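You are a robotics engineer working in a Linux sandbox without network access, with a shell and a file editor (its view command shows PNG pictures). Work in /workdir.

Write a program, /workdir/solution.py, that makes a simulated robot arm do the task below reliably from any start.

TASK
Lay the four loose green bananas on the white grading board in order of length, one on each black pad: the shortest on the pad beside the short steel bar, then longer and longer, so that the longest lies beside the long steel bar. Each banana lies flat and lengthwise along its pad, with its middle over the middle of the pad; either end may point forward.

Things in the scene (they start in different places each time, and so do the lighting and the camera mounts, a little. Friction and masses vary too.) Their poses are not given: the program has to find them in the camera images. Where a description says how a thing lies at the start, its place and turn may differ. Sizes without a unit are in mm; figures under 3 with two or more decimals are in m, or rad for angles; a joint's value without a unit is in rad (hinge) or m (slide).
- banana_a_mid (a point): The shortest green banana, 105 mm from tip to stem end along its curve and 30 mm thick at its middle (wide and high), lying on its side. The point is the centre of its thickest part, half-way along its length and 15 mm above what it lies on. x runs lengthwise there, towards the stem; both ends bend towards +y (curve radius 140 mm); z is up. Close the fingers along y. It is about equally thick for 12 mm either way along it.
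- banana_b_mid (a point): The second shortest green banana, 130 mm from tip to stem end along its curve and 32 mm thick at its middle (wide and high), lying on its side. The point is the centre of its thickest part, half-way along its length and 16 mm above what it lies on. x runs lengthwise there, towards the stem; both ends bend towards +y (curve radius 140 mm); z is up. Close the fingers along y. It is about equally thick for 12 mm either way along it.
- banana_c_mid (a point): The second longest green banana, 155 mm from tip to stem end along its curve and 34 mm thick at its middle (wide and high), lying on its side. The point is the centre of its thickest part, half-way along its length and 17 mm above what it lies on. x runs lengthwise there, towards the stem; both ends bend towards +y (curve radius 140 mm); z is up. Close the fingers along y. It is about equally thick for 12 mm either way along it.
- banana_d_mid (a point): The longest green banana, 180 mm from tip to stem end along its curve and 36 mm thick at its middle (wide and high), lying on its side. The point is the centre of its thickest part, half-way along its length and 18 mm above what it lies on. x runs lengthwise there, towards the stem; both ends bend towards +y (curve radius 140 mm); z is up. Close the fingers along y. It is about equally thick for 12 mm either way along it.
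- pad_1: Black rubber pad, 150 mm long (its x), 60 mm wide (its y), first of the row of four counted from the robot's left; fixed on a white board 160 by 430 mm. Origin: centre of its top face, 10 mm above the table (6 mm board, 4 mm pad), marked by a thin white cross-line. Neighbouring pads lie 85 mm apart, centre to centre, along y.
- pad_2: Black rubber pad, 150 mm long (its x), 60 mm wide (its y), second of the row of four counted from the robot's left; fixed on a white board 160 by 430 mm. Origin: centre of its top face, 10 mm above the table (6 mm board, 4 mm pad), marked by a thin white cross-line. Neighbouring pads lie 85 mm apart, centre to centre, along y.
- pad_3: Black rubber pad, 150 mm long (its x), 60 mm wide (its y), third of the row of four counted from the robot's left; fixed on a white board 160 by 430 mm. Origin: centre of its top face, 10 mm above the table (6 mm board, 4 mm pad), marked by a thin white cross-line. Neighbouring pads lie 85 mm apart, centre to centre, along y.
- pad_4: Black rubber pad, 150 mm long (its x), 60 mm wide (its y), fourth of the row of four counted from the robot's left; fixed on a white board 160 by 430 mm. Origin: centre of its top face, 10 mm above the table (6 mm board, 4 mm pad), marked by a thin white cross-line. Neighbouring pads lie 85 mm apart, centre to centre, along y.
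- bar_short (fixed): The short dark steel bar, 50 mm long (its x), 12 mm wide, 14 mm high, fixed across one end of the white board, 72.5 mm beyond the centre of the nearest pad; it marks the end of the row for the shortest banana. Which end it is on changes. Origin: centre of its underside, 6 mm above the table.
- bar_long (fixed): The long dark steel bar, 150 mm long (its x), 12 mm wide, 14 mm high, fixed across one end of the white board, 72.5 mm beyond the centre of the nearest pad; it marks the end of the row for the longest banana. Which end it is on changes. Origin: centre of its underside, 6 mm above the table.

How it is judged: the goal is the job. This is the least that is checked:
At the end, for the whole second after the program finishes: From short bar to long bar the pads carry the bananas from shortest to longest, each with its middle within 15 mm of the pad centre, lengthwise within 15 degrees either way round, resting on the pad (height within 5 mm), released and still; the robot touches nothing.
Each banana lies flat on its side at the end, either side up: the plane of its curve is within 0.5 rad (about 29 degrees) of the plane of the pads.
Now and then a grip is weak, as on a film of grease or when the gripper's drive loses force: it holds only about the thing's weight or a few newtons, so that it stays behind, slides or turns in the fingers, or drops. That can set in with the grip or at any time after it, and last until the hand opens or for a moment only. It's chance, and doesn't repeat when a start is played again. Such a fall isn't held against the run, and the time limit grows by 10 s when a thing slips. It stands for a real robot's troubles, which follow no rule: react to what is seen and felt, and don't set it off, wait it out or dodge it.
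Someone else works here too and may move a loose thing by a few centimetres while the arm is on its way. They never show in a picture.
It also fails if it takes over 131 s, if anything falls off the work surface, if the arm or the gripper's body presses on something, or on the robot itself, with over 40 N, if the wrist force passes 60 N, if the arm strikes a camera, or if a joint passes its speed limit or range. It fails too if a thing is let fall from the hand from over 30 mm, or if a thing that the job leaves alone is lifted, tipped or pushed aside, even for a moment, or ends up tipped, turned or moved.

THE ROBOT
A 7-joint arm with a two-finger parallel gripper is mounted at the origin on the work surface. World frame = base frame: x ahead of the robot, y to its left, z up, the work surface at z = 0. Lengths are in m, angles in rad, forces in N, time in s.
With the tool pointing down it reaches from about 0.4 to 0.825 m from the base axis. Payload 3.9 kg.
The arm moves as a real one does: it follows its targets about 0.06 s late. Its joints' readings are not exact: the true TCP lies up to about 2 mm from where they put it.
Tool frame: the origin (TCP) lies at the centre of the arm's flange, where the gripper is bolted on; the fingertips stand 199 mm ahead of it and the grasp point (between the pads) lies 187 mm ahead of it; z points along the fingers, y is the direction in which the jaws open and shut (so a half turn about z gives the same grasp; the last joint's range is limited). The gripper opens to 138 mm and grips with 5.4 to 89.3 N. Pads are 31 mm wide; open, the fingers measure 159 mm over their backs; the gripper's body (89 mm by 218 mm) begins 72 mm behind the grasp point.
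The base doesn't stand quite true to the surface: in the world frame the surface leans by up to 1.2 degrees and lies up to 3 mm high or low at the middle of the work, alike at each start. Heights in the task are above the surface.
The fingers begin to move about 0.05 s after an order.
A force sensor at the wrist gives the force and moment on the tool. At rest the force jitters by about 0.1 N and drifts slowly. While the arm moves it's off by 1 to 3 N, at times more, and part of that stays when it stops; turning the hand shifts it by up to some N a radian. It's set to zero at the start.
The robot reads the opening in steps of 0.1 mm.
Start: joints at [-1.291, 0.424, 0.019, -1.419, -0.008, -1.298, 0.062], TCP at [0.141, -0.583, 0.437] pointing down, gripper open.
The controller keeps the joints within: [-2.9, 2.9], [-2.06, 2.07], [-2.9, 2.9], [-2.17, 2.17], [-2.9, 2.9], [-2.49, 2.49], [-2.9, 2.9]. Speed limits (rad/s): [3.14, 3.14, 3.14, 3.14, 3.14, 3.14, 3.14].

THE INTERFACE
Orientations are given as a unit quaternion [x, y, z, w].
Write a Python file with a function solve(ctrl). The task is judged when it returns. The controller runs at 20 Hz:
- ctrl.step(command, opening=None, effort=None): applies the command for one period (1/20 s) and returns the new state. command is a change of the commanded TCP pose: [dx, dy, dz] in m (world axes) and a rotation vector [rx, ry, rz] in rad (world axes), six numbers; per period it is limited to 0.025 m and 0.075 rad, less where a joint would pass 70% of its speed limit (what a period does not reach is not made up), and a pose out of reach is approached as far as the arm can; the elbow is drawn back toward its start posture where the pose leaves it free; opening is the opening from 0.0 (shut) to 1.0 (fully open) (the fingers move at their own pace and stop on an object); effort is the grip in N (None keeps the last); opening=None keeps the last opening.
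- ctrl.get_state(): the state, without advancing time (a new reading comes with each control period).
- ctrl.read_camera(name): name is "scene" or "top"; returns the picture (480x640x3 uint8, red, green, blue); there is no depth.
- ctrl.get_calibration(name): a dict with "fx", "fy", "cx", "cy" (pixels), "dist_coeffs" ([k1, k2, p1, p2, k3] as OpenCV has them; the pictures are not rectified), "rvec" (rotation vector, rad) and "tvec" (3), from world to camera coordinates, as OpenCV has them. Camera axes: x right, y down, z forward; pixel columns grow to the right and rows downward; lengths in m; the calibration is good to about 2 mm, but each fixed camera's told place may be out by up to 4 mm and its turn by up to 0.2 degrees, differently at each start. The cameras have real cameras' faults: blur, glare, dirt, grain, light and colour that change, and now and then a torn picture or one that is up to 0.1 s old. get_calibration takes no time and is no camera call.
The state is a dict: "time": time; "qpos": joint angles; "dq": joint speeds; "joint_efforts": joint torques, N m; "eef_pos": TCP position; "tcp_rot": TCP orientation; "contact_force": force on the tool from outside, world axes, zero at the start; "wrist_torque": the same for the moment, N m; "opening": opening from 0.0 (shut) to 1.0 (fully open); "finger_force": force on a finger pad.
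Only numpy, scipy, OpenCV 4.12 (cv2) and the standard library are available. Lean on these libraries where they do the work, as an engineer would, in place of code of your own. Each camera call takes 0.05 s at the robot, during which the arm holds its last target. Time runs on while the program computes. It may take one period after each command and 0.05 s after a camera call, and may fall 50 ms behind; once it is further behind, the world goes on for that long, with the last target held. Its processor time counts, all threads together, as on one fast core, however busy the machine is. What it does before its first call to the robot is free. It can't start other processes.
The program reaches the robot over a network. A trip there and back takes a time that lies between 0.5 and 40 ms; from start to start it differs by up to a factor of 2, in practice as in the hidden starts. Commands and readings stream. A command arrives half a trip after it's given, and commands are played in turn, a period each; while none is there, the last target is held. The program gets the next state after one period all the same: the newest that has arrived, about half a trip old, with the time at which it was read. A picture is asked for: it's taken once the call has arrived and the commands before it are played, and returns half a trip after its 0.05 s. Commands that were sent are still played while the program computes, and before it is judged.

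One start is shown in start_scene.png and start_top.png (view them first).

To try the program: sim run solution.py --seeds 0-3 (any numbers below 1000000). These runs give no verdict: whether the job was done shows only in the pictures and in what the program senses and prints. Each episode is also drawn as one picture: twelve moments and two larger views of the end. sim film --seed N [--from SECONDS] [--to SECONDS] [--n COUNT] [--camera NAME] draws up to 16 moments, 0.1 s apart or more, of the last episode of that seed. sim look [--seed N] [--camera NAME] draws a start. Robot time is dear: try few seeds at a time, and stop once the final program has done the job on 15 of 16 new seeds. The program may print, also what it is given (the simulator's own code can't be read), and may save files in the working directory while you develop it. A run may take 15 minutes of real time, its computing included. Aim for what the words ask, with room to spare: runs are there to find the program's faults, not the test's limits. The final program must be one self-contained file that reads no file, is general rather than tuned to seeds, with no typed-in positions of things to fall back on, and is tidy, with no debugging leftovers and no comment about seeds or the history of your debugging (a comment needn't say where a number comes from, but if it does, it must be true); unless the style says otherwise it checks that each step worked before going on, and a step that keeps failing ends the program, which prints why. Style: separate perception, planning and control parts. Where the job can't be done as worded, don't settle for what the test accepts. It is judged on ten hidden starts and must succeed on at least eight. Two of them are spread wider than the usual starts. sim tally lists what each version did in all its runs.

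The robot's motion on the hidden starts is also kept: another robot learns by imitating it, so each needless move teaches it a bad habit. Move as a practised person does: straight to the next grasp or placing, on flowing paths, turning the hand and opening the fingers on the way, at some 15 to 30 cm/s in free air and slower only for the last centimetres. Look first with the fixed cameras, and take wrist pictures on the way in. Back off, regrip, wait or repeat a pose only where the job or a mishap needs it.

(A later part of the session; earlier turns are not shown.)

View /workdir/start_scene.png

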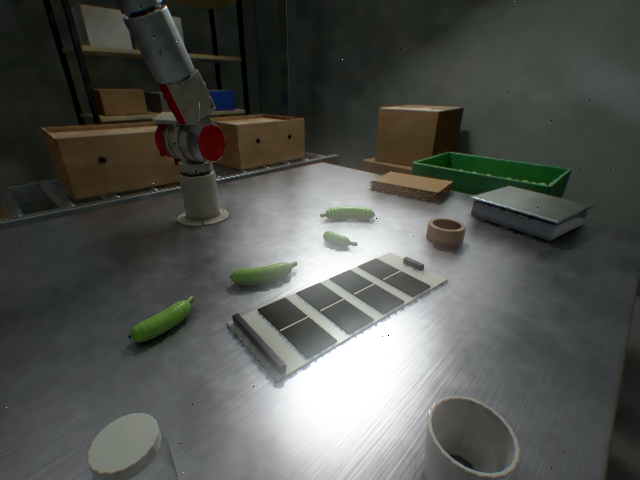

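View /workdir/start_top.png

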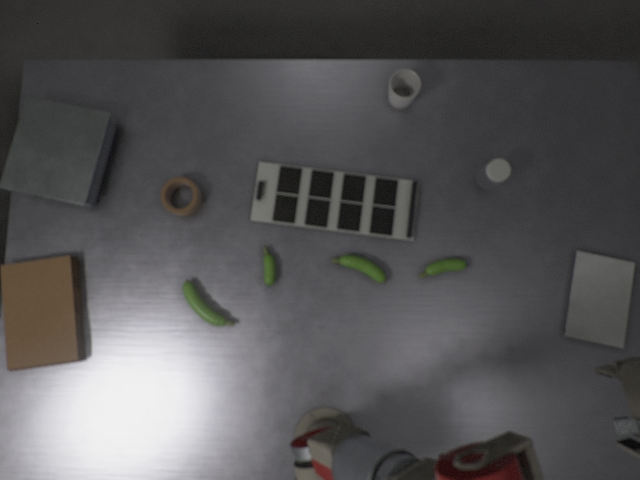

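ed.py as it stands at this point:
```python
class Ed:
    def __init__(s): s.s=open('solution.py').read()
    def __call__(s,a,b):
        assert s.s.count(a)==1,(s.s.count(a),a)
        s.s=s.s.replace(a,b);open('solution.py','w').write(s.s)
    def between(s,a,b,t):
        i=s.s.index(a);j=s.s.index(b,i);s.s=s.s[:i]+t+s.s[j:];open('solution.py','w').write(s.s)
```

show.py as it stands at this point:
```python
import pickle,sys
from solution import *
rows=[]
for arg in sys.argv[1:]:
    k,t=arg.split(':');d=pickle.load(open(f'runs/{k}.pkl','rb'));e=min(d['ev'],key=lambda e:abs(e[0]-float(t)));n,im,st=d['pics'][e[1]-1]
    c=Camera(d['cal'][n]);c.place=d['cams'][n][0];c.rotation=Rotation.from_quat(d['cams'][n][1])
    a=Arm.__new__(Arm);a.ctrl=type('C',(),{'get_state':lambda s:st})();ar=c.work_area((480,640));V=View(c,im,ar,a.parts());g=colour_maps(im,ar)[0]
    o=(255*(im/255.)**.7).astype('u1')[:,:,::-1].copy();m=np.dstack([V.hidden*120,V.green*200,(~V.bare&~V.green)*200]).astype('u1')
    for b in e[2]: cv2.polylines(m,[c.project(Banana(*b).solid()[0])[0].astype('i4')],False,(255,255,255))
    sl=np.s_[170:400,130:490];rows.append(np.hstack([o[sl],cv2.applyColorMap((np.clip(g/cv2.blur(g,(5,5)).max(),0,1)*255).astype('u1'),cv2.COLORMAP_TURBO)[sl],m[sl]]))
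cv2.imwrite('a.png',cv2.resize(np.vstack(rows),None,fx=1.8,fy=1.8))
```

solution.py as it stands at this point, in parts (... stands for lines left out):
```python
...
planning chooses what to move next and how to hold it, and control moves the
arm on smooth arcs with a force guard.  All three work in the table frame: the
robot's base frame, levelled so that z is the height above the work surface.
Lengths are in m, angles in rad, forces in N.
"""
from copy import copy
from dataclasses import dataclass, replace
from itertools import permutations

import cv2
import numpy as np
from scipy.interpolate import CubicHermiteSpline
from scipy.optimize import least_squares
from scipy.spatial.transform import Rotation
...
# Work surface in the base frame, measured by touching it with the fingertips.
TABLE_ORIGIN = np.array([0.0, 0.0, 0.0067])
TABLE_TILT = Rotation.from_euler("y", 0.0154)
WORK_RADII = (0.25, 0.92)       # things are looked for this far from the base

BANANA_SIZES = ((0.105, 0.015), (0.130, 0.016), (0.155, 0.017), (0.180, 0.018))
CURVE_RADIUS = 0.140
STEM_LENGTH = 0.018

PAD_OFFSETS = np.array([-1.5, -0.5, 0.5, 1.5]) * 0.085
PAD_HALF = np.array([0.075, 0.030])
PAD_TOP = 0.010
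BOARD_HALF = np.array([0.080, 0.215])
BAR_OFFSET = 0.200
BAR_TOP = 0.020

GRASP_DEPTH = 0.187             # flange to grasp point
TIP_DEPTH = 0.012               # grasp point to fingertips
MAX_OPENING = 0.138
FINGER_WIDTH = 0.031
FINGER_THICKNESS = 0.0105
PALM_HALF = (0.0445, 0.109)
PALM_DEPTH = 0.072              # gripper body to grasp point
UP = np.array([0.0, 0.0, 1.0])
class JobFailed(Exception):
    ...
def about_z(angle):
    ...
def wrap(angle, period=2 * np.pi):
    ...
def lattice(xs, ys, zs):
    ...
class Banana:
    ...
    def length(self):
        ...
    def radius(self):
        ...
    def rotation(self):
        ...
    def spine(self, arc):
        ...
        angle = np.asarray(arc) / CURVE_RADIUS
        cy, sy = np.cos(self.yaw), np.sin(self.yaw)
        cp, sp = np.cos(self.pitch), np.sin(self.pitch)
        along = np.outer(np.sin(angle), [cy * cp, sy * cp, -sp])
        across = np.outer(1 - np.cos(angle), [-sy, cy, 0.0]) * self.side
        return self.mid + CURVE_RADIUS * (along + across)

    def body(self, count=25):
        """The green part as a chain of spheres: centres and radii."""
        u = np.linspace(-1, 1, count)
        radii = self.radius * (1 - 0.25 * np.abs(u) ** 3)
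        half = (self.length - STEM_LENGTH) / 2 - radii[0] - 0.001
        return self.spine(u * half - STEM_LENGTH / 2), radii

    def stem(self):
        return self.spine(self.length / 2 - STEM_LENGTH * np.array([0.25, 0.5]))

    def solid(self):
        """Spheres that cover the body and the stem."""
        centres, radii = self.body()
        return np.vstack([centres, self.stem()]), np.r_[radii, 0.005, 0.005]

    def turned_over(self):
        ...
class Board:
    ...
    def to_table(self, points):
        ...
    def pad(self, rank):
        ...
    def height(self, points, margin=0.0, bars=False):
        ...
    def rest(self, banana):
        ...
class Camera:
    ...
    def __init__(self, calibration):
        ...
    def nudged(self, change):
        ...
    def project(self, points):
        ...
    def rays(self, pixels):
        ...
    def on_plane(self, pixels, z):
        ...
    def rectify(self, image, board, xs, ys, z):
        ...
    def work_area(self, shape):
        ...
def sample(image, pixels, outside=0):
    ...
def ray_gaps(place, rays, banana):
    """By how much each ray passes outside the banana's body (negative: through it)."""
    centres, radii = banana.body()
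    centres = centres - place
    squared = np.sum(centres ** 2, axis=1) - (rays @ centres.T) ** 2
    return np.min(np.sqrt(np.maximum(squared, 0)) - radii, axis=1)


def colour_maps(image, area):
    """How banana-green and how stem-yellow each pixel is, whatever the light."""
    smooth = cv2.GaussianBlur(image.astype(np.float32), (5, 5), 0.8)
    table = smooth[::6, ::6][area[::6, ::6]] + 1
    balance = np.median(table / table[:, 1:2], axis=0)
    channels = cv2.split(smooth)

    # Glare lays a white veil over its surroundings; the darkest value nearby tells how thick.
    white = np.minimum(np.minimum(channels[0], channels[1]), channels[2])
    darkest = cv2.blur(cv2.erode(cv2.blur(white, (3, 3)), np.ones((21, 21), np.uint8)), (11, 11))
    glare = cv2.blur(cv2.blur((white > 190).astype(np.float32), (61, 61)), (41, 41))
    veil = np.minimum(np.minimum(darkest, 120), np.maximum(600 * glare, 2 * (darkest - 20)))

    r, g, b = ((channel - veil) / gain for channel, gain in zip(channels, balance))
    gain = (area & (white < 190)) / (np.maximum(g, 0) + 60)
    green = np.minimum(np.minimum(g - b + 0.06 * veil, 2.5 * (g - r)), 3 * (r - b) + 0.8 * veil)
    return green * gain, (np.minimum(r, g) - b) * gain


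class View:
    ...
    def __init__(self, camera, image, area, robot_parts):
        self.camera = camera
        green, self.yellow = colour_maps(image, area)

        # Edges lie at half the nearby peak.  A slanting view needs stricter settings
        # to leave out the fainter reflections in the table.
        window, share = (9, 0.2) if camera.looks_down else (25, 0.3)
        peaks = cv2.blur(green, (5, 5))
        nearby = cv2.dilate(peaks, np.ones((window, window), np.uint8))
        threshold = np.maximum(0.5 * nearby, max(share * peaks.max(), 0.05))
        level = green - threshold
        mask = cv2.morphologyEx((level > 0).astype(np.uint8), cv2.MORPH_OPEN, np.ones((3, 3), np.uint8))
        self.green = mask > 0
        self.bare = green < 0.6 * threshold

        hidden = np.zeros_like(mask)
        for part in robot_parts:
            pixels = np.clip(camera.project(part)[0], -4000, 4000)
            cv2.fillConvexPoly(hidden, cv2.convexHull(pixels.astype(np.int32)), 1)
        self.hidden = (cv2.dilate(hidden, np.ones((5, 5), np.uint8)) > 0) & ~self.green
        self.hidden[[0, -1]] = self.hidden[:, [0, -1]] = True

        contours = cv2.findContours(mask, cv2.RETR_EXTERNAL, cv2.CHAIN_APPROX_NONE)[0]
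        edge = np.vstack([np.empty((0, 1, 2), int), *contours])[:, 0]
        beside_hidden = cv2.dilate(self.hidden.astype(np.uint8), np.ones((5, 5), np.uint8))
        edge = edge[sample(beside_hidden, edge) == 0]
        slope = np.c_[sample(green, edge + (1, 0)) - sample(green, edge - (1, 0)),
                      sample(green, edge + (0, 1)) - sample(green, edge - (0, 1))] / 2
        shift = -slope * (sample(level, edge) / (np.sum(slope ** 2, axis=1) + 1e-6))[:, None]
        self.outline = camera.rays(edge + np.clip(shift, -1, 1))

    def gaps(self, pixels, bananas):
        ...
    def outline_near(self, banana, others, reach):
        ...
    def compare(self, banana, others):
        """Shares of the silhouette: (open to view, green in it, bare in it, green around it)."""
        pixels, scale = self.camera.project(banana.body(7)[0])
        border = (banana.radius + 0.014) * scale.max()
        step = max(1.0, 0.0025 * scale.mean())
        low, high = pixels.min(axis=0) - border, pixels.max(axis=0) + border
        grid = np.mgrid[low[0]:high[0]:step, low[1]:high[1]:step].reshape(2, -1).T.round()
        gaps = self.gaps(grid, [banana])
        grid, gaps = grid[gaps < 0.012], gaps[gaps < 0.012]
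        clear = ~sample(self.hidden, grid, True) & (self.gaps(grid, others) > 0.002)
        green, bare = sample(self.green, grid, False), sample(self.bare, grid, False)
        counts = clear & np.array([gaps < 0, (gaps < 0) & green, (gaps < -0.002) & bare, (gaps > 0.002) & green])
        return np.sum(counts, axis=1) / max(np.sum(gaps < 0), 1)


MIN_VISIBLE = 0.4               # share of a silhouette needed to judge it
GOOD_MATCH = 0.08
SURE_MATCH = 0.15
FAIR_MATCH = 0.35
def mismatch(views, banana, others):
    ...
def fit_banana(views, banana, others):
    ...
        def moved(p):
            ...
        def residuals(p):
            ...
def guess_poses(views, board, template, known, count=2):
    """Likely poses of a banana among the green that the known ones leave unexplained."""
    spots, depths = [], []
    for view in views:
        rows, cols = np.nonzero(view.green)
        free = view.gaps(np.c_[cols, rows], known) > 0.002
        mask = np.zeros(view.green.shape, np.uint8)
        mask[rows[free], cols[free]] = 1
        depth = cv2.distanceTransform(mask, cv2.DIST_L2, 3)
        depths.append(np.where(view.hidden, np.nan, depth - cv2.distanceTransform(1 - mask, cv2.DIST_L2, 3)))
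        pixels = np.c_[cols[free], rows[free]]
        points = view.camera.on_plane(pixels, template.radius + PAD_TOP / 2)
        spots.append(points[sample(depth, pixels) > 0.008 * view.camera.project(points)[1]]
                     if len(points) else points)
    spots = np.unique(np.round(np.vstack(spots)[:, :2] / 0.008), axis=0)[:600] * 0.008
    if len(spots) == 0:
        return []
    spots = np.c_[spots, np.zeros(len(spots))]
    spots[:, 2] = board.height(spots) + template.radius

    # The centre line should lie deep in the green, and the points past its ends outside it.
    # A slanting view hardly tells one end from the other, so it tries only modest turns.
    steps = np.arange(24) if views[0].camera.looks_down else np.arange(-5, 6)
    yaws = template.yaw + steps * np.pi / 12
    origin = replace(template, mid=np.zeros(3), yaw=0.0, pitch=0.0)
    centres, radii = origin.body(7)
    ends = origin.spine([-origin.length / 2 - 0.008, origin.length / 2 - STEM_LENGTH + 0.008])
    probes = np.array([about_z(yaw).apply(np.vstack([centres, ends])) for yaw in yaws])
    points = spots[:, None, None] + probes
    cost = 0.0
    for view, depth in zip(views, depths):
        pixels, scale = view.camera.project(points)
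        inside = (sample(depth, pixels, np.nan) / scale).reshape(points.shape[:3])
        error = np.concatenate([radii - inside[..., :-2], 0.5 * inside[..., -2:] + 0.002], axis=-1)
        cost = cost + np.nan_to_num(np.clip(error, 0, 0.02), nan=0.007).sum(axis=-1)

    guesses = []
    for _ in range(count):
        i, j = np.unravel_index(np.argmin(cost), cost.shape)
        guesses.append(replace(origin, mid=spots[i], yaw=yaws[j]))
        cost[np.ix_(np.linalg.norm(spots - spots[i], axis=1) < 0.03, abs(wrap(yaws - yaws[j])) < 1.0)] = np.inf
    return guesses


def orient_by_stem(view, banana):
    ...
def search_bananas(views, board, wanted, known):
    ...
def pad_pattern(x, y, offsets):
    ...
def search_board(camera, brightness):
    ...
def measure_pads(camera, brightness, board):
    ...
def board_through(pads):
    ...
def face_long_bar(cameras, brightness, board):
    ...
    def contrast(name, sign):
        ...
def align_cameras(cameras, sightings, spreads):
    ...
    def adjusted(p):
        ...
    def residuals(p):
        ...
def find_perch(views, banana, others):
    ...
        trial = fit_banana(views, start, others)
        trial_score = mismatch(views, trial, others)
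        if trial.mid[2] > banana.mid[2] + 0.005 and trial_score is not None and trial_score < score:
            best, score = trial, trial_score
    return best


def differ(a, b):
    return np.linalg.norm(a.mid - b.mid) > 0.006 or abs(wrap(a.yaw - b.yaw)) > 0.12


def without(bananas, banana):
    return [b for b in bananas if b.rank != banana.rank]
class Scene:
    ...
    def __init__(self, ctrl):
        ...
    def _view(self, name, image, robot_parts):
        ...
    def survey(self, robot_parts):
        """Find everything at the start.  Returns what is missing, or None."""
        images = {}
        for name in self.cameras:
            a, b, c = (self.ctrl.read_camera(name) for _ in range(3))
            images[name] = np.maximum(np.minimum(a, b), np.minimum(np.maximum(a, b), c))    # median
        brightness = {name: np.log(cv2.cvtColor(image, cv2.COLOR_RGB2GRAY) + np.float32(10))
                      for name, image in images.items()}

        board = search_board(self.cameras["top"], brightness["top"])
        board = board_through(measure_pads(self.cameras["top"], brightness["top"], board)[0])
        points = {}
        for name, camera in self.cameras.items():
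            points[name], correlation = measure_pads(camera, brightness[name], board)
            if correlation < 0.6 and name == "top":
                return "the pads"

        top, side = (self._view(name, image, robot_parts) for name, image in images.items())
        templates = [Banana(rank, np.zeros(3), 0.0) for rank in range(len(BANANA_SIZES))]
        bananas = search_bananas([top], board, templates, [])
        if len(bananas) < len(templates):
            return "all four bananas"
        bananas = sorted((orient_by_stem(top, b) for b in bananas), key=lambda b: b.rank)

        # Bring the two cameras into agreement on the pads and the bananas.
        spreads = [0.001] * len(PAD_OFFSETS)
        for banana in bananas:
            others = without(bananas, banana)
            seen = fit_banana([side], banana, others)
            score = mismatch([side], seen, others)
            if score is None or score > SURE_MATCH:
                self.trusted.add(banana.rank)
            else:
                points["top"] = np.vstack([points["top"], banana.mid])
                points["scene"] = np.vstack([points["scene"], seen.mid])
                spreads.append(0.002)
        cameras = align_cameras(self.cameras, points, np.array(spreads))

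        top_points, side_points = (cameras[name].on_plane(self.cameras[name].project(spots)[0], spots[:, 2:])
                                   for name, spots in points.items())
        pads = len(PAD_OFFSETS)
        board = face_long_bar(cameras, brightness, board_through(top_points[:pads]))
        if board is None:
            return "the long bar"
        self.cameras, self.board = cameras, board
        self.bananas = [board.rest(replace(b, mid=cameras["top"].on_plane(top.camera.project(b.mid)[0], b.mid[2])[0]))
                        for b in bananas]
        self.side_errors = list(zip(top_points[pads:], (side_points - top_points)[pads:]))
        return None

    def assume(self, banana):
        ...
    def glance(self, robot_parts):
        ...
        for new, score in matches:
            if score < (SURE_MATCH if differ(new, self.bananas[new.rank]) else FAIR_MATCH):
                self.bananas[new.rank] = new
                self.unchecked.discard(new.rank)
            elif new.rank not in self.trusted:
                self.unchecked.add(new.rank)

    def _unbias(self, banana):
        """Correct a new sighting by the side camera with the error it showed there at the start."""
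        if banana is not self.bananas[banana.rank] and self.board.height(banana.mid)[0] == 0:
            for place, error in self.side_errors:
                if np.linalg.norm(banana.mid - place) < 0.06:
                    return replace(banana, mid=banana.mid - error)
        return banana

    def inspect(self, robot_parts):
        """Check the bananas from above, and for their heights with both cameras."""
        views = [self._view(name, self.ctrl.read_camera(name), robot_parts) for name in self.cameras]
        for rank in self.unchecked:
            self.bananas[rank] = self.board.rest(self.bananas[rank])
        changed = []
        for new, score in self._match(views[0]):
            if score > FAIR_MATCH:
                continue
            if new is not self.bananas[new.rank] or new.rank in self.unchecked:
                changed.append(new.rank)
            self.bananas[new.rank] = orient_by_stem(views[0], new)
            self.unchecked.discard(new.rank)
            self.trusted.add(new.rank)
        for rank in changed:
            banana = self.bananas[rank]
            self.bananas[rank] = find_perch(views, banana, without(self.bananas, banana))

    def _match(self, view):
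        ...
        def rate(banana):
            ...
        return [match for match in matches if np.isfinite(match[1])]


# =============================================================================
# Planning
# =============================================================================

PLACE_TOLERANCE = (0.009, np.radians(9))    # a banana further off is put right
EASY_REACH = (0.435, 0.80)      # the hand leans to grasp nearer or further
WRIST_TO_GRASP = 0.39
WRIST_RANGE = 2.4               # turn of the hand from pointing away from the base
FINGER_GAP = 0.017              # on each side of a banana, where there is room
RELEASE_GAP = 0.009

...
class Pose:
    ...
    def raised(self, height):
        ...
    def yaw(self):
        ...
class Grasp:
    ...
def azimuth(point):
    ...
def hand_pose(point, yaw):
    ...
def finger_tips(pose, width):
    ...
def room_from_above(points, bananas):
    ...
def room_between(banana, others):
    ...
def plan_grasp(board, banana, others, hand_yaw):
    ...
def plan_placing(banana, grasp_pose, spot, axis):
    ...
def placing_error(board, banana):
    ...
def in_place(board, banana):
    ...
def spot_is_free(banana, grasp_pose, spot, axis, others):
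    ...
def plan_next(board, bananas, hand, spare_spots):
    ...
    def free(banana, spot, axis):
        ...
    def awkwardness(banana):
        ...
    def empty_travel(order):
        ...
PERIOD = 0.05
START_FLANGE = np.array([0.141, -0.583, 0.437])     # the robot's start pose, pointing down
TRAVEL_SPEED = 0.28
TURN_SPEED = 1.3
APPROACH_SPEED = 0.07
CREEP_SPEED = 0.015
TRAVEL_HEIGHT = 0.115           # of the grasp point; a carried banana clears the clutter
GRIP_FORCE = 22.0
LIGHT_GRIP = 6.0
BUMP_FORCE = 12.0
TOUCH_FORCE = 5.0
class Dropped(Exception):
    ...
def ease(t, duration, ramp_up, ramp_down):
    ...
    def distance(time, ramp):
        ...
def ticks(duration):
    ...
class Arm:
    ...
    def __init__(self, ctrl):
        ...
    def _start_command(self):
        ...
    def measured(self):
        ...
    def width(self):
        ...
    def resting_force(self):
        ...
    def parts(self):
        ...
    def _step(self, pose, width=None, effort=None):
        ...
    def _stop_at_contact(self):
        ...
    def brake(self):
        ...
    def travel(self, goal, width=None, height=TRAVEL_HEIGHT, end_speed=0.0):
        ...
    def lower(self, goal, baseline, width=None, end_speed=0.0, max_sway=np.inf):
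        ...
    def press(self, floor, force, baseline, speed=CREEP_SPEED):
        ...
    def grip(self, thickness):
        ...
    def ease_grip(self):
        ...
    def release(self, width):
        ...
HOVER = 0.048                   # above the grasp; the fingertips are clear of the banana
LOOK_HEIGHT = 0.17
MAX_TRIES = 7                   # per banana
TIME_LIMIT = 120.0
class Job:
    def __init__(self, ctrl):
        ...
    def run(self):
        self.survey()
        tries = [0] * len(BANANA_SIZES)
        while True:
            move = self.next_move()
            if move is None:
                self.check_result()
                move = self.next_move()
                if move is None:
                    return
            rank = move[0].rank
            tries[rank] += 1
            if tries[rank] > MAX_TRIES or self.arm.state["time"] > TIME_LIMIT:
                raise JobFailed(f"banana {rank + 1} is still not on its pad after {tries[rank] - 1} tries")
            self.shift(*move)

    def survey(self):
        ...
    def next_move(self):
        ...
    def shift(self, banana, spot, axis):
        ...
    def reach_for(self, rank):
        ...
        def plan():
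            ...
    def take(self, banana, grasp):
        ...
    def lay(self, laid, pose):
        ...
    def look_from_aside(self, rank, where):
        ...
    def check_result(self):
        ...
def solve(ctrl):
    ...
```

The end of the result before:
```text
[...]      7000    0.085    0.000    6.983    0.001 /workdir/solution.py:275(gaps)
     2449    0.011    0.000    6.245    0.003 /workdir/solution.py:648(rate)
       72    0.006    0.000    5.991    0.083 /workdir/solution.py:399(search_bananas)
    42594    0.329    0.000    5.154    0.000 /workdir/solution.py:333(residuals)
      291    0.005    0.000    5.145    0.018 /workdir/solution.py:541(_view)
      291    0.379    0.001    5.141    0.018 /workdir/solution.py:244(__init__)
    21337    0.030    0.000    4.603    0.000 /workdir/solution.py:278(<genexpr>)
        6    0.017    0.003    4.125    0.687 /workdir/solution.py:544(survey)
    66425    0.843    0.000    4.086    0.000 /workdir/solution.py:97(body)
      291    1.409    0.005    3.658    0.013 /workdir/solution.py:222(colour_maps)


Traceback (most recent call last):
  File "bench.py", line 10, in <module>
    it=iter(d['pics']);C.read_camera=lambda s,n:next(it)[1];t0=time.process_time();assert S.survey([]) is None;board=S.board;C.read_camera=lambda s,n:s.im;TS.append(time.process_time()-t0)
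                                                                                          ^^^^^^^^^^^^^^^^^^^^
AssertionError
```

```bash
cd /workdir; cat > surv.py <<'E'
import pickle,glob,time
from solution import *
ims=[]
for f in sorted(glob.glob('data/p*.pkl')):
    d=pickle.load(open(f,'rb'));it={n:iter(d[n]) for n in('top','scene')}
    class C:
        def get_calibration(s,n):return d[n+'_cal']
        def read_camera(s,n):return next(it[n])
    S=Scene(C());r=S.survey([]);im=np.median(d['top'],0).astype('u1');V=S._view('top',im,[])
    print(f,r,[round(mismatch([V],b,without(S.bananas,b)),2) for b in S.bananas],[b.side for b in S.bananas],S.trusted,[round(np.linalg.norm(e)*1e3,1) for _,e in S.side_errors])
    g=colour_maps(im,S.areas['top'])[0];o=cv2.applyColorMap((np.clip(g/g.max(),0,1)*255).astype('u1'),cv2.COLORMAP_TURBO);cv2.drawContours(o,cv2.findContours(V.green.astype('u1'),0,1)[0],-1,(255,255,255));ims.append(o[40:400,70:570])
cv2.imwrite('a.png',np.vstack([np.hstack(ims[i:i+4]) for i in range(0,12,4)]))
E
python3 surv.py
```

View /workdir/a.png

```text
data/p00.pkl None [np.float64(0.0), np.float64(0.0), np.float64(0.0), np.float64(0.0)] [1, 1, 1, 1] set() [np.float64(0.9), np.float64(1.2), np.float64(2.1), np.float64(1.2)]
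data/p01.pkl all four bananas [] [] set() []
data/p02.pkl None [np.float64(0.02), np.float64(0.0), np.float64(0.01), np.float64(0.0)] [1, 1, 1, 1] set() [np.float64(2.4), np.float64(2.1), np.float64(1.7), np.float64(1.6)]
data/p03.pkl None [np.float64(0.0), np.float64(0.0), np.float64(0.02), np.float64(0.01)] [1, 1, 1, 1] set() [np.float64(2.1), np.float64(5.6), np.float64(1.0), np.float64(2.1)]
data/p04.pkl None [np.float64(0.0), np.float64(0.0), np.float64(0.0), np.float64(0.0)] [1, 1, 1, 1] set() [np.float64(0.3), np.float64(2.1), np.float64(1.5), np.float64(3.6)]
data/p05.pkl None [np.float64(0.09), np.float64(0.06), np.float64(0.04), np.float64(0.03)] [1, 1, 1, 1] set() [np.float64(3.4), np.float64(2.1), np.float64(1.6), np.float64(3.5)]
data/p06.pkl None [np.float64(0.0), np.float64(0.0), np.float64(0.0), np.float64(0.0)] [1, 1, 1, 1] set() [np.float64(1.8), np.float64(1.1), np.float64(1.9), np.float64(3.7)]
data/p07.pkl None [np.float64(0.0), np.float64(0.0), np.float64(0.0), np.float64(0.0)] [1, 1, 1, 1] set() [np.float64(1.1), np.float64(3.4), np.float64(2.2), np.float64(0.8)]
data/p08.pkl all four bananas [] [] set() []
data/p09.pkl None [np.float64(0.04), np.float64(0.01), np.float64(0.0), np.float64(0.01)] [1, 1, 1, 1] set() [np.float64(0.7), np.float64(2.1), np.float64(4.2), np.float64(1.3)]
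data/p10.pkl all four bananas [] [] set() []
data/p11.pkl None [np.float64(0.0), np.float64(0.01), np.float64(0.02), np.float64(0.0)] [1, 1, 1, 1] set() [np.float64(1.0), np.float64(1.7), np.float64(1.7), np.float64(1.4)]
data/p12.pkl None [np.float64(0.03), np.float64(0.0), np.float64(0.0), np.float64(0.01)] [1, 1, 1, 1] set() [np.float64(0.6), np.float64(7.0), np.float64(5.3), np.float64(3.5)]
data/p13.pkl None [np.float64(0.0), np.float64(0.0), np.float64(0.0), np.float64(0.0)] [1, 1, 1, 1] set() [np.float64(1.0), np.float64(2.6), np.float64(1.9), np.float64(2.4)]
```

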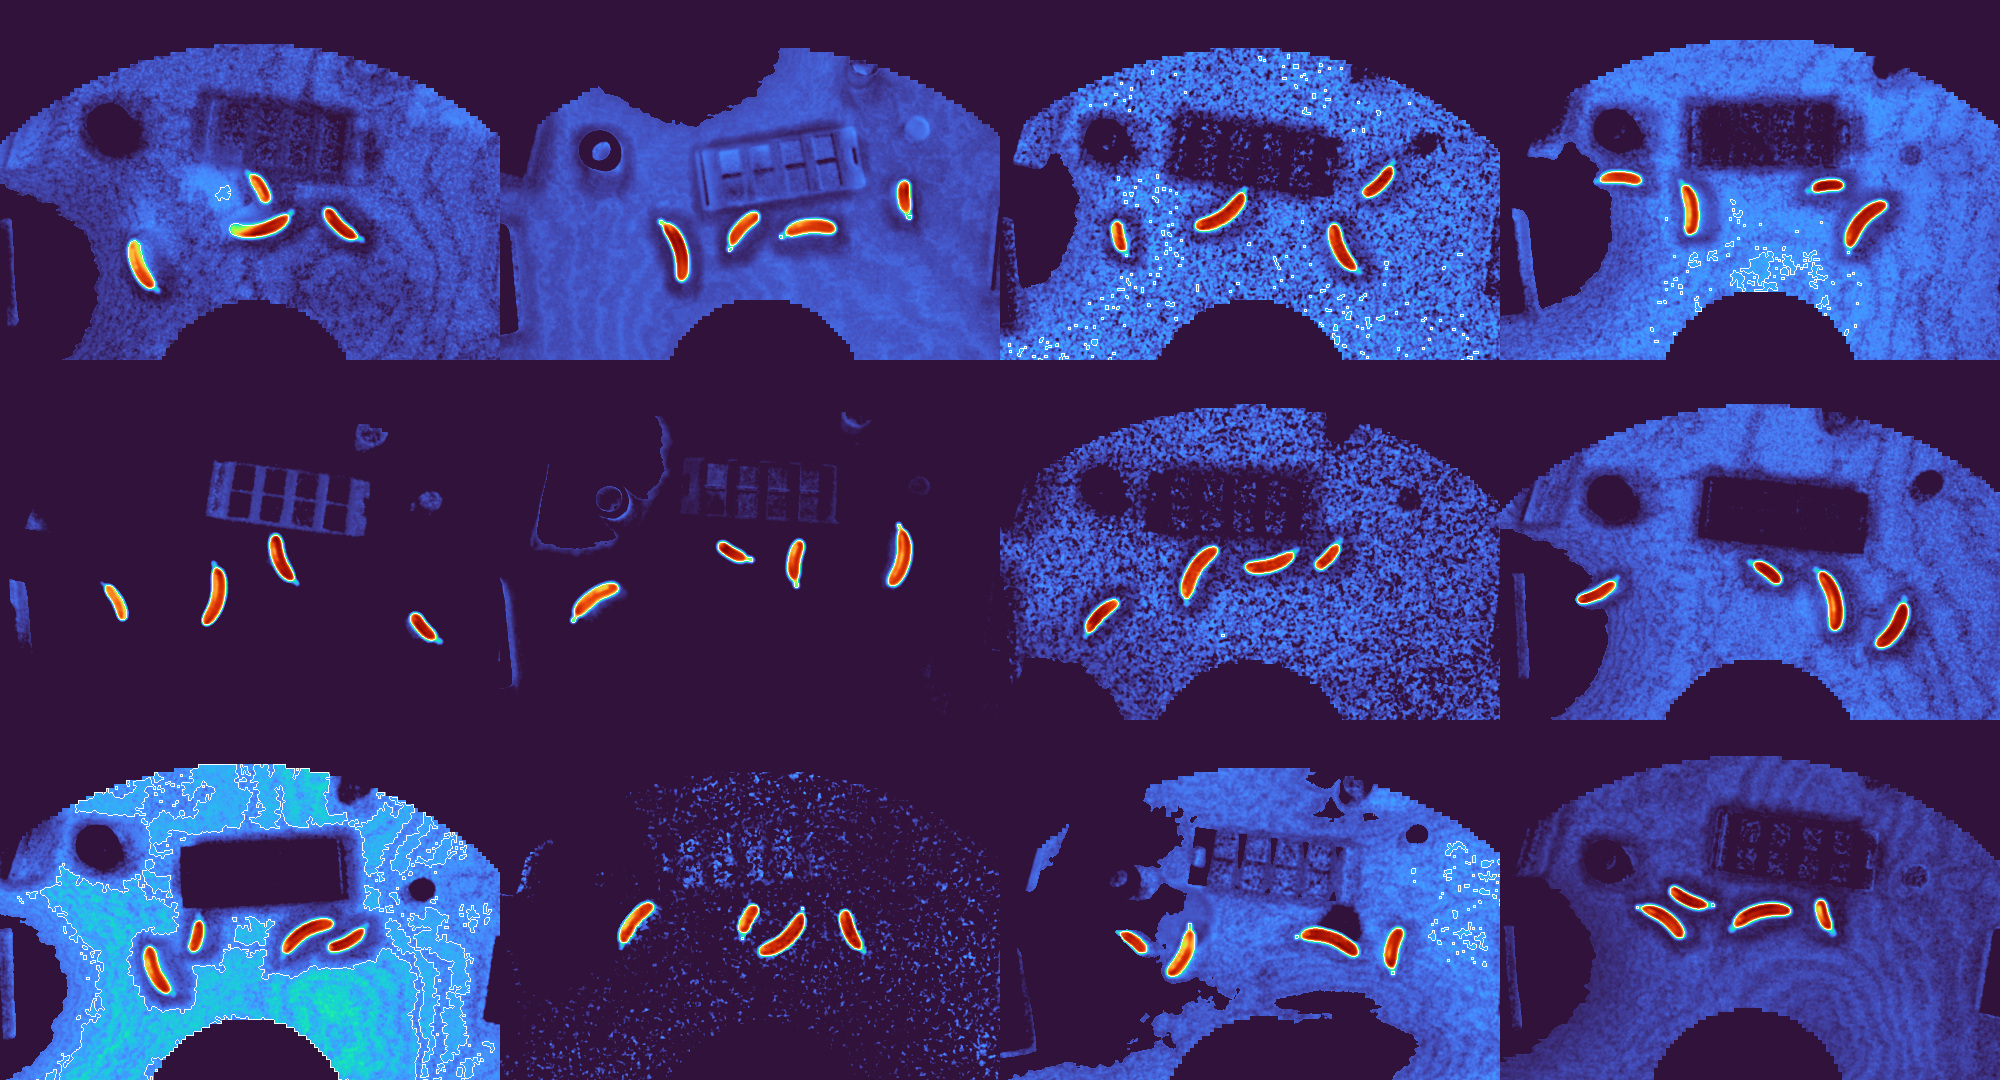

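```bash
cd /workdir; python3 - <<'E'
from ed import Ed
r=Ed()
r("def colour_maps(image, area):","def colour_maps(image, area, unveil):")
r.between("    # Glare lays a white veil","    r, g, b = ((channel",'''    # Glare lays a white veil over its surroundings; the darkest value nearby tells how thick.
    white = np.minimum(np.minimum(channels[0], channels[1]), channels[2])
    veil = 0.0
    if unveil:
        darkest = cv2.blur(cv2.erode(cv2.blur(white, (3, 3)), np.ones((21, 21), np.uint8)), (11, 11))
        veil = np.clip(np.minimum(darkest, 2 * (darkest - 20)), 0, 120)

''')
r("    gain = (area & (white < 190)) / (np.maximum(g, 0) + 60)\n","    gain = (area & (white < 220)) / (np.maximum(g, 0) + 60)\n")
r("3 * (r - b) + 0.8 * veil)","3 * (r - b) + 0.8 * veil + b * b / 200)")
r("colour_maps(image, area)\n","colour_maps(image, area, unveil=not camera.looks_down)\n")
r('''        mask = cv2.morphologyEx((level > 0).astype(np.uint8), cv2.MORPH_OPEN, np.ones((3, 3), np.uint8))
        self.green = mask > 0
''','''        mask = cv2.morphologyEx((level > 0).astype(np.uint8), cv2.MORPH_OPEN,
                                cv2.getStructuringElement(cv2.MORPH_ELLIPSE, (5, 5)))
        count, labels = cv2.connectedComponents(mask)
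        strong = np.bincount(labels[peaks > 1.6 * share * peaks.max()], minlength=count) > 5
        strong[0] = False
        self.green = strong[labels]
        mask = self.green.astype(np.uint8)
''')
r('''    def body(self, count=25):
        """The green part as a chain of spheres: centres and radii."""
        u = np.linspace(-1, 1, count)
        radii = self.radius * (1 - 0.25 * np.abs(u) ** 3)
        half = (self.length - STEM_LENGTH) / 2 - radii[0] - 0.001
        return self.spine(u * half - STEM_LENGTH / 2), radii
''','''    @cached_property
    def body(self):
        """The green part as a chain of spheres: centres and radii."""
        radii = self.radius * TAPER
        half = (self.length - STEM_LENGTH) / 2 - radii[0] - 0.001
        return self.spine(STATIONS * half - STEM_LENGTH / 2), radii
''')
r("STEM_LENGTH = 0.018\n","STEM_LENGTH = 0.018\nSTATIONS = np.linspace(-1, 1, 25)       # along the green body, from tip to stem\nTAPER = 1 - 0.25 * abs(STATIONS) ** 3\n")
r("from itertools","from functools import cached_property\nfrom itertools")
r("banana.body(7)[0]","banana.body[0][::4]")
r("origin.body(7)","(part[::4] for part in origin.body)")
r("self.body()","self.body")
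r("banana.body()","banana.body")
r("        clear = ~sample(self.hidden, grid, True) & (self.gaps(grid, others) > 0.002)\n",
"""        beside = [b for b in others if np.linalg.norm(b.mid - banana.mid) < 0.25]
        clear = ~sample(self.hidden, grid, True) & (self.gaps(grid, beside) > 0.002)
""")
E
sed -i "s/colour_maps(im,S.areas\['top'\])/colour_maps(im,S.areas['top'],0)/; s/round(mismatch/round(float(mismatch/; s/,b)),2)/,b))),2)/; s/round(np.linalg.norm(e)\*1e3,1)/round(float(np.linalg.norm(e))*1e3,1)/" surv.py; sed -i 's/colour_maps(im,ar)/colour_maps(im,ar,n=="scene")/' show.py; python3 surv.py;OMP_NUM_THREADS=1 python3 bench.py
```

```text
data/p00.pkl None [0.0, 0.0, 0.0, 0.0] [1, 1, 1, 1] set() [1.5, 0.8, 1.5, 2.3]
data/p01.pkl None [0.0, 0.0, 0.0, 0.0] [1, 1, 1, 1] set() [0.6, 0.6, 4.4, 3.4]
data/p02.pkl None [0.0, 0.0, 0.0, 0.0] [1, 1, 1, 1] set() [2.5, 1.9, 1.8, 1.5]
data/p03.pkl None [0.0, 0.0, 0.0, 0.0] [1, 1, 1, 1] set() [2.0, 5.7, 1.5, 2.2]
data/p04.pkl None [0.0, 0.0, 0.0, 0.0] [1, 1, 1, 1] set() [0.2, 2.1, 0.9, 3.2]
data/p05.pkl None [0.0, 0.0, 0.0, 0.0] [1, 1, 1, 1] set() [1.8, 1.1, 1.2, 0.6]
data/p06.pkl None [0.0, 0.0, 0.0, 0.0] [1, 1, 1, 1] set() [1.8, 1.0, 1.7, 3.7]
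data/p07.pkl None [0.0, 0.0, 0.0, 0.0] [1, 1, 1, 1] set() [1.5, 2.7, 2.2, 0.6]
data/p08.pkl None [0.0, 0.0, 0.0, 0.0] [1, 1, 1, 1] set() [2.4, 2.1, 4.7, 2.0]
data/p09.pkl None [0.0, 0.0, 0.0, 0.0] [1, 1, 1, 1] set() [1.0, 2.7, 2.7, 1.3]
data/p10.pkl None [0.0, 0.0, 0.0, 0.0] [1, 1, 1, 1] set() [0.3, 1.3, 3.8, 0.8]
data/p11.pkl None [0.0, 0.0, 0.0, 0.0] [1, 1, 1, 1] set() [0.9, 1.8, 2.0, 1.9]
data/p12.pkl None [0.0, 0.0, 0.0, 0.0] [1, 1, 1, 1] set() [1.3, 7.2, 5.1, 5.4]
data/p13.pkl None [0.0, 0.0, 0.0, 0.0] [1, 1, 1, 1] set() [1.4, 1.1, 1.7, 2.3]
runs/0.0040.pkl 4.03 2 loose fit [-6.5 11.8  0. ] -2 0.04 0.05
     nudge runs/0.0040.pkl 4.03 2 [23.  9.  0.] [-7. 13. -0.] -2 set()
runs/0.0040.pkl 32.2 2 placed fit [5.8 5.  0. ] 5 0.13 0.01
  FALSE runs/0.0040.pkl 32.2 2 [5.8 5.  0. ] set() 0.12521440823327615
  FALSE runs/0.0040.pkl 32.2 3 [2.3 5.7 0. ] set() 0.10472972972972973
     nudge runs/0.0138.pkl 15.43 2 [ -5. -37.   0.] [ -5. -37.   0.] -15 set()
runs/0.0141.pkl 28.98 1 placed fit [-6.9  1.3  0. ] -4 0.04 0
     nudge runs/0.0141.pkl 28.98 3 [16.  3.  0.] [16.  3.  0.] 13 set()
     nudge runs/0.0148.pkl 9.89 2 [12. 17.  0.] [12. 17.  0.] 7 {2}
  FALSE runs/0.0148.pkl 10.5 1 [-1.2  6.8  0. ] set() 0.06614349775784753
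     nudge runs/0.0148.pkl 10.5 2 [-11. -14.   0.] [-11. -14.   0.] 16 set()
  FALSE runs/0.0148.pkl 16.42 1 [-0.9  6.7  0. ] set() 0.07511210762331838
runs/0.0201.pkl 9.98 3 placed fit [-4.5  8.7  0. ] 4 0.05 0.03
     nudge runs/0.0201.pkl 9.98 3 [-12. -18.   0.] [-5.  9.  0.] 4 set()
runs/0.0201.pkl 16.82 1 loose fit [-0.5  7.6  0. ] 0 0.04 0.02
runs/0.0201.pkl 16.82 3 placed fit [-7.1  4.5  0. ] 7 0.02 0.02
     nudge runs/0.0201.pkl 16.82 2 [-35.   5.   0.] [-7.  7.  0.] 1 set()
runs/0.0201.pkl 23.97 1 placed fit [-5.1  8.3  0. ] 8 0.25 0
runs/0.0201.pkl 23.97 3 placed fit [-7.8  3.3  0. ] 7 0.02 0.04
  FALSE runs/0.0201.pkl 23.97 1 [-5.1  8.3  0. ] set() 0.24553571428571427
     nudge runs/0.0201.pkl 23.97 1 [32. 18.  0.] [-5.  8.  0.] 8 set()
runs/0.0201.pkl 30.07 1 placed fit [-5.5  7.7  0. ] 9 0.21 0
runs/0.0201.pkl 30.07 3 placed fit [-7.5  3.3  0. ] 8 0.03 0.04
  FALSE runs/0.0201.pkl 30.07 1 [-5.5  7.7  0. ] set() 0.21316964285714285
     nudge runs/0.0201.pkl 30.07 1 [ 6. 19.  0.] [-5.  8.  0.] 9 set()
runs/0.0233.pkl 9.91 1 placed fit [-5.3  4.6  0. ] 2 0.04 0.01
runs/0.0233.pkl 10.57 1 placed fit [-5.4  4.5  0. ] 2 0.03 0.01
runs/0.0233.pkl 23.15 3 loose fit [-4.6  6.8  0. ] -2 0.02 0.0
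     nudge runs/0.0233.pkl 23.15 2 [23. 16.  0.] [-19.   0.   0.] 10 set()
runs/0.0233.pkl 28.76 3 placed fit [-5.1  6.   0. ] -1 0.14 0.02
  FALSE runs/0.0233.pkl 28.76 3 [-5.1  6.   0. ] set() 0.1359416445623342
runs/0.0261.pkl 21.21 3 placed fit [-5.3  5.2  0. ] -2 0.1 0.02
  FALSE runs/0.0261.pkl 21.21 3 [-5.3  5.2  0. ] set() 0.10323886639676114
runs/0.0261.pkl 26.42 3 placed fit [-5.1  5.3  0. ] -3 0.1 0.02
  FALSE runs/0.0261.pkl 26.42 3 [-5.1  5.3  0. ] set() 0.10323886639676114
0 114 [[1.930e+00 4.410e+00 1.345e+01]
 [1.000e-02 5.000e-02 1.200e-01]
 [0.000e+00 5.000e-02 1.100e-01]]
1 106 [[3.6  7.06 9.81]
 [0.01 0.09 0.25]
 [0.   0.02 0.07]]
nudge 220 [ 2.1  6.8  9.9 37.6] time [0.061 0.118 0.201]
survey [0.29 0.42 0.35 0.29 0.27 0.3  0.28 0.3  0.45 0.4 ]
```

```bash
cd /workdir; python3 - <<'E'
from ed import Ed
r=Ed()
r("(0.009, np.radians(9))  ","(0.011, np.radians(11))")
r.between("    def _unbias","    def inspect",'''    def _unbias(self, banana):
        """Correct a new sighting by the side camera with the error it has shown near that place."""
        if banana is not self.bananas[banana.rank]:
            for place, error in reversed(self.side_errors):
                if np.linalg.norm(banana.mid - place) < 0.045:
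                    return replace(banana, mid=banana.mid - error)
        return banana

''')
r('''            self.bananas[rank] = find_perch(views, banana, without(self.bananas, banana))
''','''            others = without(self.bananas, banana)
            banana = self.bananas[rank] = find_perch(views, banana, others)
            seen = side_sighting(views[1], banana, others)
            if seen:
                self.side_errors.append((banana.mid, seen.mid - banana.mid))
''')
r('''            others = without(bananas, banana)
            seen = fit_banana([side], banana, others)
            score = mismatch([side], seen, others)
            if score is None or score > SURE_MATCH:
''','''            seen = side_sighting(side, banana, without(bananas, banana))
            if seen is None:
''')
r("def differ(",'''def side_sighting(view, banana, others):
    """Where one view alone puts a known banana; None if it does not see it well."""
    seen = fit_banana([view], banana, others)
    score = mismatch([view], seen, others)
    return seen if score is not None and score < SURE_MATCH else None


def differ(''')
r('''            rank = move[0].rank
            tries[rank] += 1
''','''            rank = move[0].rank
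            if tries[rank] >= 2 and rank not in self.scene.trusted:
                self.look_from_aside(rank, move[0].mid)
                continue
            tries[rank] += 1
''')
s=open('mkdbg.sh').read()
s=s.replace("    try: _solve(r)\n","""    try:
        _solve(r);j=_J[0];print('END',T());j.arm.travel(hand_pose(about_z(1.0).apply([.55,0,.2]),1.0));j.scene.unchecked={0,1,2,3}
        V=j.scene._view('top',np.median([r.read_camera('top') for _ in range(3)],0),[]);B=j.scene.bananas
        for b in B:
            x=fit_banana([V],b,without(B,b));x=fit_banana([V],x,without(B,b));print('   TRUE',b.rank,((x.mid-j.scene.board.pad(b.rank))[:2]*1e3).round(1),round(np.degrees(wrap(x.yaw-j.scene.board.yaw,np.pi)),1),'m',round(mismatch([V],x,without(B,b)),2),'belief err',((b.mid-x.mid)[:2]*1e3).round(1))
""").replace("dict(log=r.log,","dict(off=0,log=r.log,")
open('mkdbg.sh','w').write(s)
E
./mkdbg.sh; sim run dbg.py --seeds 2-3 | grep -v drawn; sim run dbg.py --seeds 14-19 | grep -v drawn
```

```text
seed 2: ran (33.28 s, 0.41 s of it while the program computed)
  peaks (forces smoothed over 0.04 s; joint_speed as a share of its limit): {'wrist_N': 5.39, 'joint_speed': 0.25}; upsets: ['banana_a was moved 19 mm at 14.2 s']
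  printed:
    4.24 grip 0.034 35.1 ff 21.4 err [-1.8 -0.1 -0.4]
    7.44   release w 35.1 err [ 0.5 -0.2  1.5] z 26.5 F [-0.   0.3  0.5]
    10.5 grip 0.036 37.0 ff 21.8 err [ 0.1 -0.2  0.2]
    12.95   release w 37.0 err [ 0.6 -0.1  1.5] z 28.2 F [0.1 0.2 0.4]
    banana 1: has moved, following it
    17.33 grip 0.03 30.9 ff 22.0 err [-0.  -0.4  0.3]
    20.98   release w 30.9 err [ 0.5 -0.1  1.7] z 26.4 F [-0.2  0.8  3.9]
    24.24 grip 0.032 32.7 ff 21.9 err [ 0.1 -0.2 -0.5]
    27.19   release w 32.7 err [ 0.5 -0.1  1.8] z 25.1 F [0.1 0.5 3.2]
    Done. Seen off their pads by 3 mm / 4 deg, 2 mm / 0 deg, 2 mm / 1 deg, 6 mm / 3 deg
    END 28.52
       TRUE 0 [1.7 2.2] 3.6 m 0.12 belief err [ 0.5 -0.2]
       TRUE 1 [0.6 1.9] 0.7 m 0.15 belief err [-0.3 -0.2]
       TRUE 2 [-5.5  2.5] 2.1 m 0.16 belief err [ 5.4 -0.1]
       TRUE 3 [4.6 0.4] 2.4 m 0.04 belief err [-3.6  5.3]
    log 0.0035
seed 3: ran (33.12 s, 0.41 s of it while the program computed)
  peaks (forces smoothed over 0.04 s; joint_speed as a share of its limit): {'wrist_N': 7.23, 'joint_speed': 0.39}; upsets: ['banana_a was moved 25 mm at 2.2 s']
  printed:
    4.39 grip 0.036 37.1 ff 21.9 err [-0.8  0.4 -0.2]
    7.79   release w 37.1 err [0.5 0.  1.5] z 27.5 F [-0.3  0.1  0.8]
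    11.0 grip 0.034 35.1 ff 21.5 err [-0.2 -0.4 -0. ]
    13.55   release w 34.5 err [-0.4 -0.9  2.1] z 30.1 F [-0.7 -0.   0.7]
    17.36 grip 0.032 32.7 ff 21.7 err [ 0.3 -0.4 -1.4]
    21.16   release w 32.7 err [0.7 2.3 2.1] z 24.6 F [-0.8 -1.5  4.9]
    24.23 grip 0.03 30.8 ff 21.4 err [ 0.2 -0.1 -0.6]
    26.62   release w 30.8 err [0.6 0.5 1.3] z 25.3 F [0.1 0.7 2.1]
    Done. Seen off their pads by 4 mm / 1 deg, 5 mm / 4 deg, 5 mm / 5 deg, 3 mm / 3 deg
    END 27.94
       TRUE 0 [1.  1.7] -0.8 m 0.12 belief err [1.1 1.6]
       TRUE 1 [0.2 3.2] 0.3 m 0.17 belief err [-1.1  1.7]
       TRUE 2 [ 2.7 -0.2] 2.7 m 0.22 belief err [2.  2.2]
       TRUE 3 [-6.9 -0. ] 3.2 m 0.21 belief err [6.7 3.1]
    log 0.0201
2 run
seed 14: ran (33.61 s, 0.33 s of it while the program computed)
  peaks (forces smoothed over 0.04 s; joint_speed as a share of its limit): {'wrist_N': 6.78, 'joint_speed': 0.26}
  printed:
    4.35 grip 0.036 37.0 ff 21.5 err [-0.3  0.5 -0.9]
    7.0   release w 37.0 err [ 0.6 -0.3  1.7] z 26.9 F [-0.3  0.6  2.9]
    10.21 grip 0.03 30.4 ff 21.9 err [ 0.5 -0.2  0.2]
    13.31   release w 30.4 err [ 0.5 -0.   1.9] z 25.9 F [0.  0.4 4.2]
    17.12 grip 0.032 32.9 ff 21.5 err [ 0.4 -0.3  0.2]
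    20.52   release w 32.9 err [0.7 1.3 1.5] z 26.2 F [0.  0.6 2.8]
    24.14 grip 0.034 34.8 ff 21.9 err [-0.3 -0.6 -0.1]
    27.34   release w 34.8 err [ 0.5 -0.1  1.5] z 27.2 F [0.5 0.2 0. ]
    Done. Seen off their pads by 2 mm / 0 deg, 5 mm / 2 deg, 4 mm / 1 deg, 5 mm / 0 deg
    END 28.65
       TRUE 0 [0.5 3.1] 1.7 m 0.09 belief err [-0.9 -1.3]
       TRUE 1 [1.7 4.3] 0.9 m 0.09 belief err [-2.5  0.6]
       TRUE 2 [-1.5  2.5] 0.6 m 0.12 belief err [-0.6  0.4]
       TRUE 3 [4.  3.3] 3.2 m 0.07 belief err [-7.1  0.4]
    log 0.0044
seed 15: ran (33.19 s, 0.62 s of it while the program computed)
  peaks (forces smoothed over 0.04 s; joint_speed as a share of its limit): {'wrist_N': 8.79, 'joint_speed': 0.27}
  printed:
    4.72 grip 0.032 33.3 ff 21.3 err [-4.4 -4.6 -0.2]
    8.17   release w 33.3 err [ 0.5 -0.1  1.5] z 25.5 F [-0.3  0.2  1.5]
    11.38 grip 0.036 37.2 ff 21.5 err [-1.3 -1.  -0.4]
    14.23   release w 37.2 err [0.7 3.  1.8] z 27.8 F [-0.4  0.1  2.8]
    17.45 grip 0.03 30.8 ff 21.4 err [ 0.2 -0.   0.2]
    20.75   release w 30.8 err [ 0.5 -0.1  1.3] z 26.1 F [-1.1  0.4  4. ]
    24.22 grip 0.034 34.8 ff 21.8 err [-0.6 -0.9 -0.2]
    banana 3: touched down early, easing it flat
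    27.47   release w 35.1 err [-0.9  0.7  2.5] z 29.6 F [-2.2  0.2  2.7]
    Done. Seen off their pads by 1 mm / 2 deg, 3 mm / 2 deg, 6 mm / 0 deg, 5 mm / 1 deg
    END 28.73
       TRUE 0 [0.  1.5] 0.1 m 0.0 belief err [ 0.2 -1. ]
       TRUE 1 [3.7 1.1] 3.2 m 0.03 belief err [-2.6  1.6]
       TRUE 2 [2.2 3.9] -0.1 m 0.11 belief err [-2.5  1.9]
       TRUE 3 [5.2 2.9] 1.7 m 0.04 belief err [-5.5  2.5]
    log 0.0212
seed 16: ran (43.09 s, 0.38 s of it while the program computed)
  peaks (forces smoothed over 0.04 s; joint_speed as a share of its limit): {'wrist_N': 14.81, 'joint_speed': 0.42}; upsets: ['banana_a was moved 20 mm at 23.6 s']
  printed:
    3.79 grip 0.032 32.7 ff 21.9 err [-1.  -0.5 -0.5]
    banana 2: something is in the way, putting it back
    banana 2: touched down early, easing it flat
    banana 2: slipped out at the lift
    banana 2: has moved, following it
    12.43 grip 0.032 32.8 ff 21.6 err [ 0.2 -0.3  0.1]
    15.93   release w 32.8 err [ 0.6 -0.1  1.8] z 25.8 F [0.3 0.8 2.4]
    19.25 grip 0.034 34.9 ff 21.6 err [0.6 0.1 0.1]
    22.15   release w 34.9 err [ 0.6 -0.1  1.9] z 26.9 F [0.3 0.7 2.1]
    25.77 grip 0.036 37.0 ff 21.8 err [-0.5  0.2 -0.2]
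    28.73   release w 37.0 err [ 0.6 -2.   1.8] z 27.8 F [0.6 1.  2.4]
    32.49 grip 0.03 30.5 ff 22.0 err [-0.4 -0.6 -0.2]
    36.39   release w 30.4 err [ 0.4 -0.2  1.3] z 26.0 F [0.7 0.8 1.1]
    Done. Seen off their pads by 3 mm / 1 deg, 4 mm / 2 deg, 2 mm / 0 deg, 3 mm / 2 deg
    END 37.73
       TRUE 0 [3.1 0.4] 0.9 m 0.12 belief err [-0.   0.9]
       TRUE 1 [ 0.8 -0.1] 1.1 m 0.11 belief err [-3.3  3.9]
       TRUE 2 [ 1.5 -0.3] 1.2 m 0.11 belief err [-1.3  2.4]
       TRUE 3 [-3.  -1.8] 2.5 m 0.06 belief err [5.9 0.9]
    log 0.0335
seed 17: ran (36.91 s, 0.52 s of it while the program computed)
  peaks (forces smoothed over 0.04 s; joint_speed as a share of its limit): {'wrist_N': 4.25, 'joint_speed': 0.31}
  printed:
    4.0 grip 0.032 32.7 ff 22.0 err [-2.7 -0.2 -0.2]
    7.6   release w 32.7 err [ 0.5 -0.1  1.4] z 25.4 F [-0.2  0.1  2.5]
    11.41 grip 0.034 34.9 ff 21.6 err [ 0.4  0.3 -0.1]
    banana 3: slipped out at the lift
    banana 3: has moved, following it
    14.33 grip 0.034 35.1 ff 21.5 err [0.6 0.  0.1]
    17.83   release w 35.1 err [ 0.8 -2.5  1.6] z 27.3 F [ 0.7 -0.1  0.5]
    21.14 grip 0.03 30.4 ff 22.0 err [-0.5 -0.2 -0.2]
    23.94   release w 30.4 err [ 0.6 -0.2  2. ] z 26.0 F [-0.4 -0.   2.4]
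    27.2 grip 0.036 37.0 ff 21.7 err [ 0.3 -0.3  0.2]
    30.3   release w 37.0 err [ 0.5 -0.2  1.7] z 28.5 F [-0.3  0.2  1.3]
    Done. Seen off their pads by 3 mm / 5 deg, 5 mm / 0 deg, 5 mm / 1 deg, 4 mm / 0 deg
    END 31.61
       TRUE 0 [-4.6  3.4] 2.0 m 0.1 belief err [ 1.9 -1.9]
       TRUE 1 [5.2 3.7] -1.1 m 0.13 belief err [ 0.  -2.8]
       TRUE 2 [3.8 0.7] 0.8 m 0.11 belief err [ 1.2 -1.3]
       TRUE 3 [4.9 3.4] 3.1 m 0.06 belief err [-3.6  0.3]
    log 0.0238
seed 18: ran (35.04 s, 0.44 s of it while the program computed)
  peaks (forces smoothed over 0.04 s; joint_speed as a share of its limit): {'wrist_N': 6.76, 'joint_speed': 0.41}; upsets: ['banana_a was moved 35 mm at 5.6 s']
  printed:
    3.75 grip 0.034 35.1 ff 21.5 err [-3.5 -2.5 -0.4]
    7.05   release w 35.1 err [ 0.4 -0.6  1.3] z 26.3 F [-0.9  0.1  5. ]
    banana 1: has moved, following it
    11.18 grip 0.03 31.0 ff 21.3 err [ 0.  -0.2 -0.5]
    13.57   release w 31.0 err [0.4 0.7 1.5] z 25.5 F [ 0.2 -0.3  1.8]
    17.38 grip 0.032 32.8 ff 21.6 err [ 0.1 -0.3 -0.3]
    21.18   release w 32.8 err [0.9 6.7 1.7] z 25.7 F [-0.1  2.5  3.2]
    24.85 grip 0.036 37.0 ff 21.8 err [-0.3 -0.4  0.2]
    28.25   release w 37.0 err [0.9 1.  1.8] z 28.5 F [0.5 0.2 1.8]
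    Done. Seen off their pads by 3 mm / 1 deg, 6 mm / 0 deg, 2 mm / 0 deg, 4 mm / 0 deg
    END 29.57
       TRUE 0 [2.8 1.3] -0.0 m 0.21 belief err [-1.2  1.3]
       TRUE 1 [-1.2  3.9] 1.3 m 0.17 belief err [-1.1  1.6]
       TRUE 2 [-5.3  2.3] 2.2 m 0.13 belief err [ 5.9 -0.5]
       TRUE 3 [-1.7  3.7] -0.5 m 0.13 belief err [1.7 0.4]
    log 0.0147
seed 19: ran (37.35 s, 0.57 s of it while the program computed)
  peaks (forces smoothed over 0.04 s; joint_speed as a share of its limit): {'wrist_N': 7.02, 'joint_speed': 0.45}
  printed:
    4.15 grip 0.036 37.6 ff 21.3 err [0.3 0.  0.2]
    6.95   release w 36.0 err [-0.3  3.2  0.7] z 28.2 F [-0.1 -0.3  3.9]
    10.07 grip 0.034 34.8 ff 21.8 err [ 0.2 -0.4  0.2]
    12.37   release w 34.8 err [ 0.5 -0.1  1.5] z 27.2 F [-0.   0.5  0.9]
    15.78 grip 0.03 30.4 ff 21.6 err [ 0.5 -0.2  0.2]
    18.28   release w 30.4 err [ 0.6 -0.2  1.4] z 26.6 F [-0.3  0.4  1.9]
    22.04 grip 0.032 32.7 ff 21.6 err [ 0.4 -0.3 -0.5]
    25.49   release w 32.7 err [0.5 0.1 1.4] z 25.4 F [-0.3  0.6  0.6]
    29.48 grip 0.036 37.2 ff 21.3 err [ 0.4 -0.3  0.2]
    30.93   release w 37.2 err [ 0.5 -1.1  2.2] z 28.2 F [-0.4  0.   3.4]
    Done. Seen off their pads by 4 mm / 0 deg, 4 mm / 1 deg, 7 mm / 1 deg, 3 mm / 1 deg
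    END 32.19
       TRUE 0 [3.6 3.1] -0.3 m 0.09 belief err [-0.1 -0.7]
       TRUE 1 [0.1 3.8] 1.1 m 0.08 belief err [-0.8 -0.2]
       TRUE 2 [4.9 3.7] -1.1 m 0.09 belief err [ 0.9 -0.6]
       TRUE 3 [4.2 3.3] 4.4 m 0.04 belief err [-4.1 -0.6]
    log 0.0024
6 run
```

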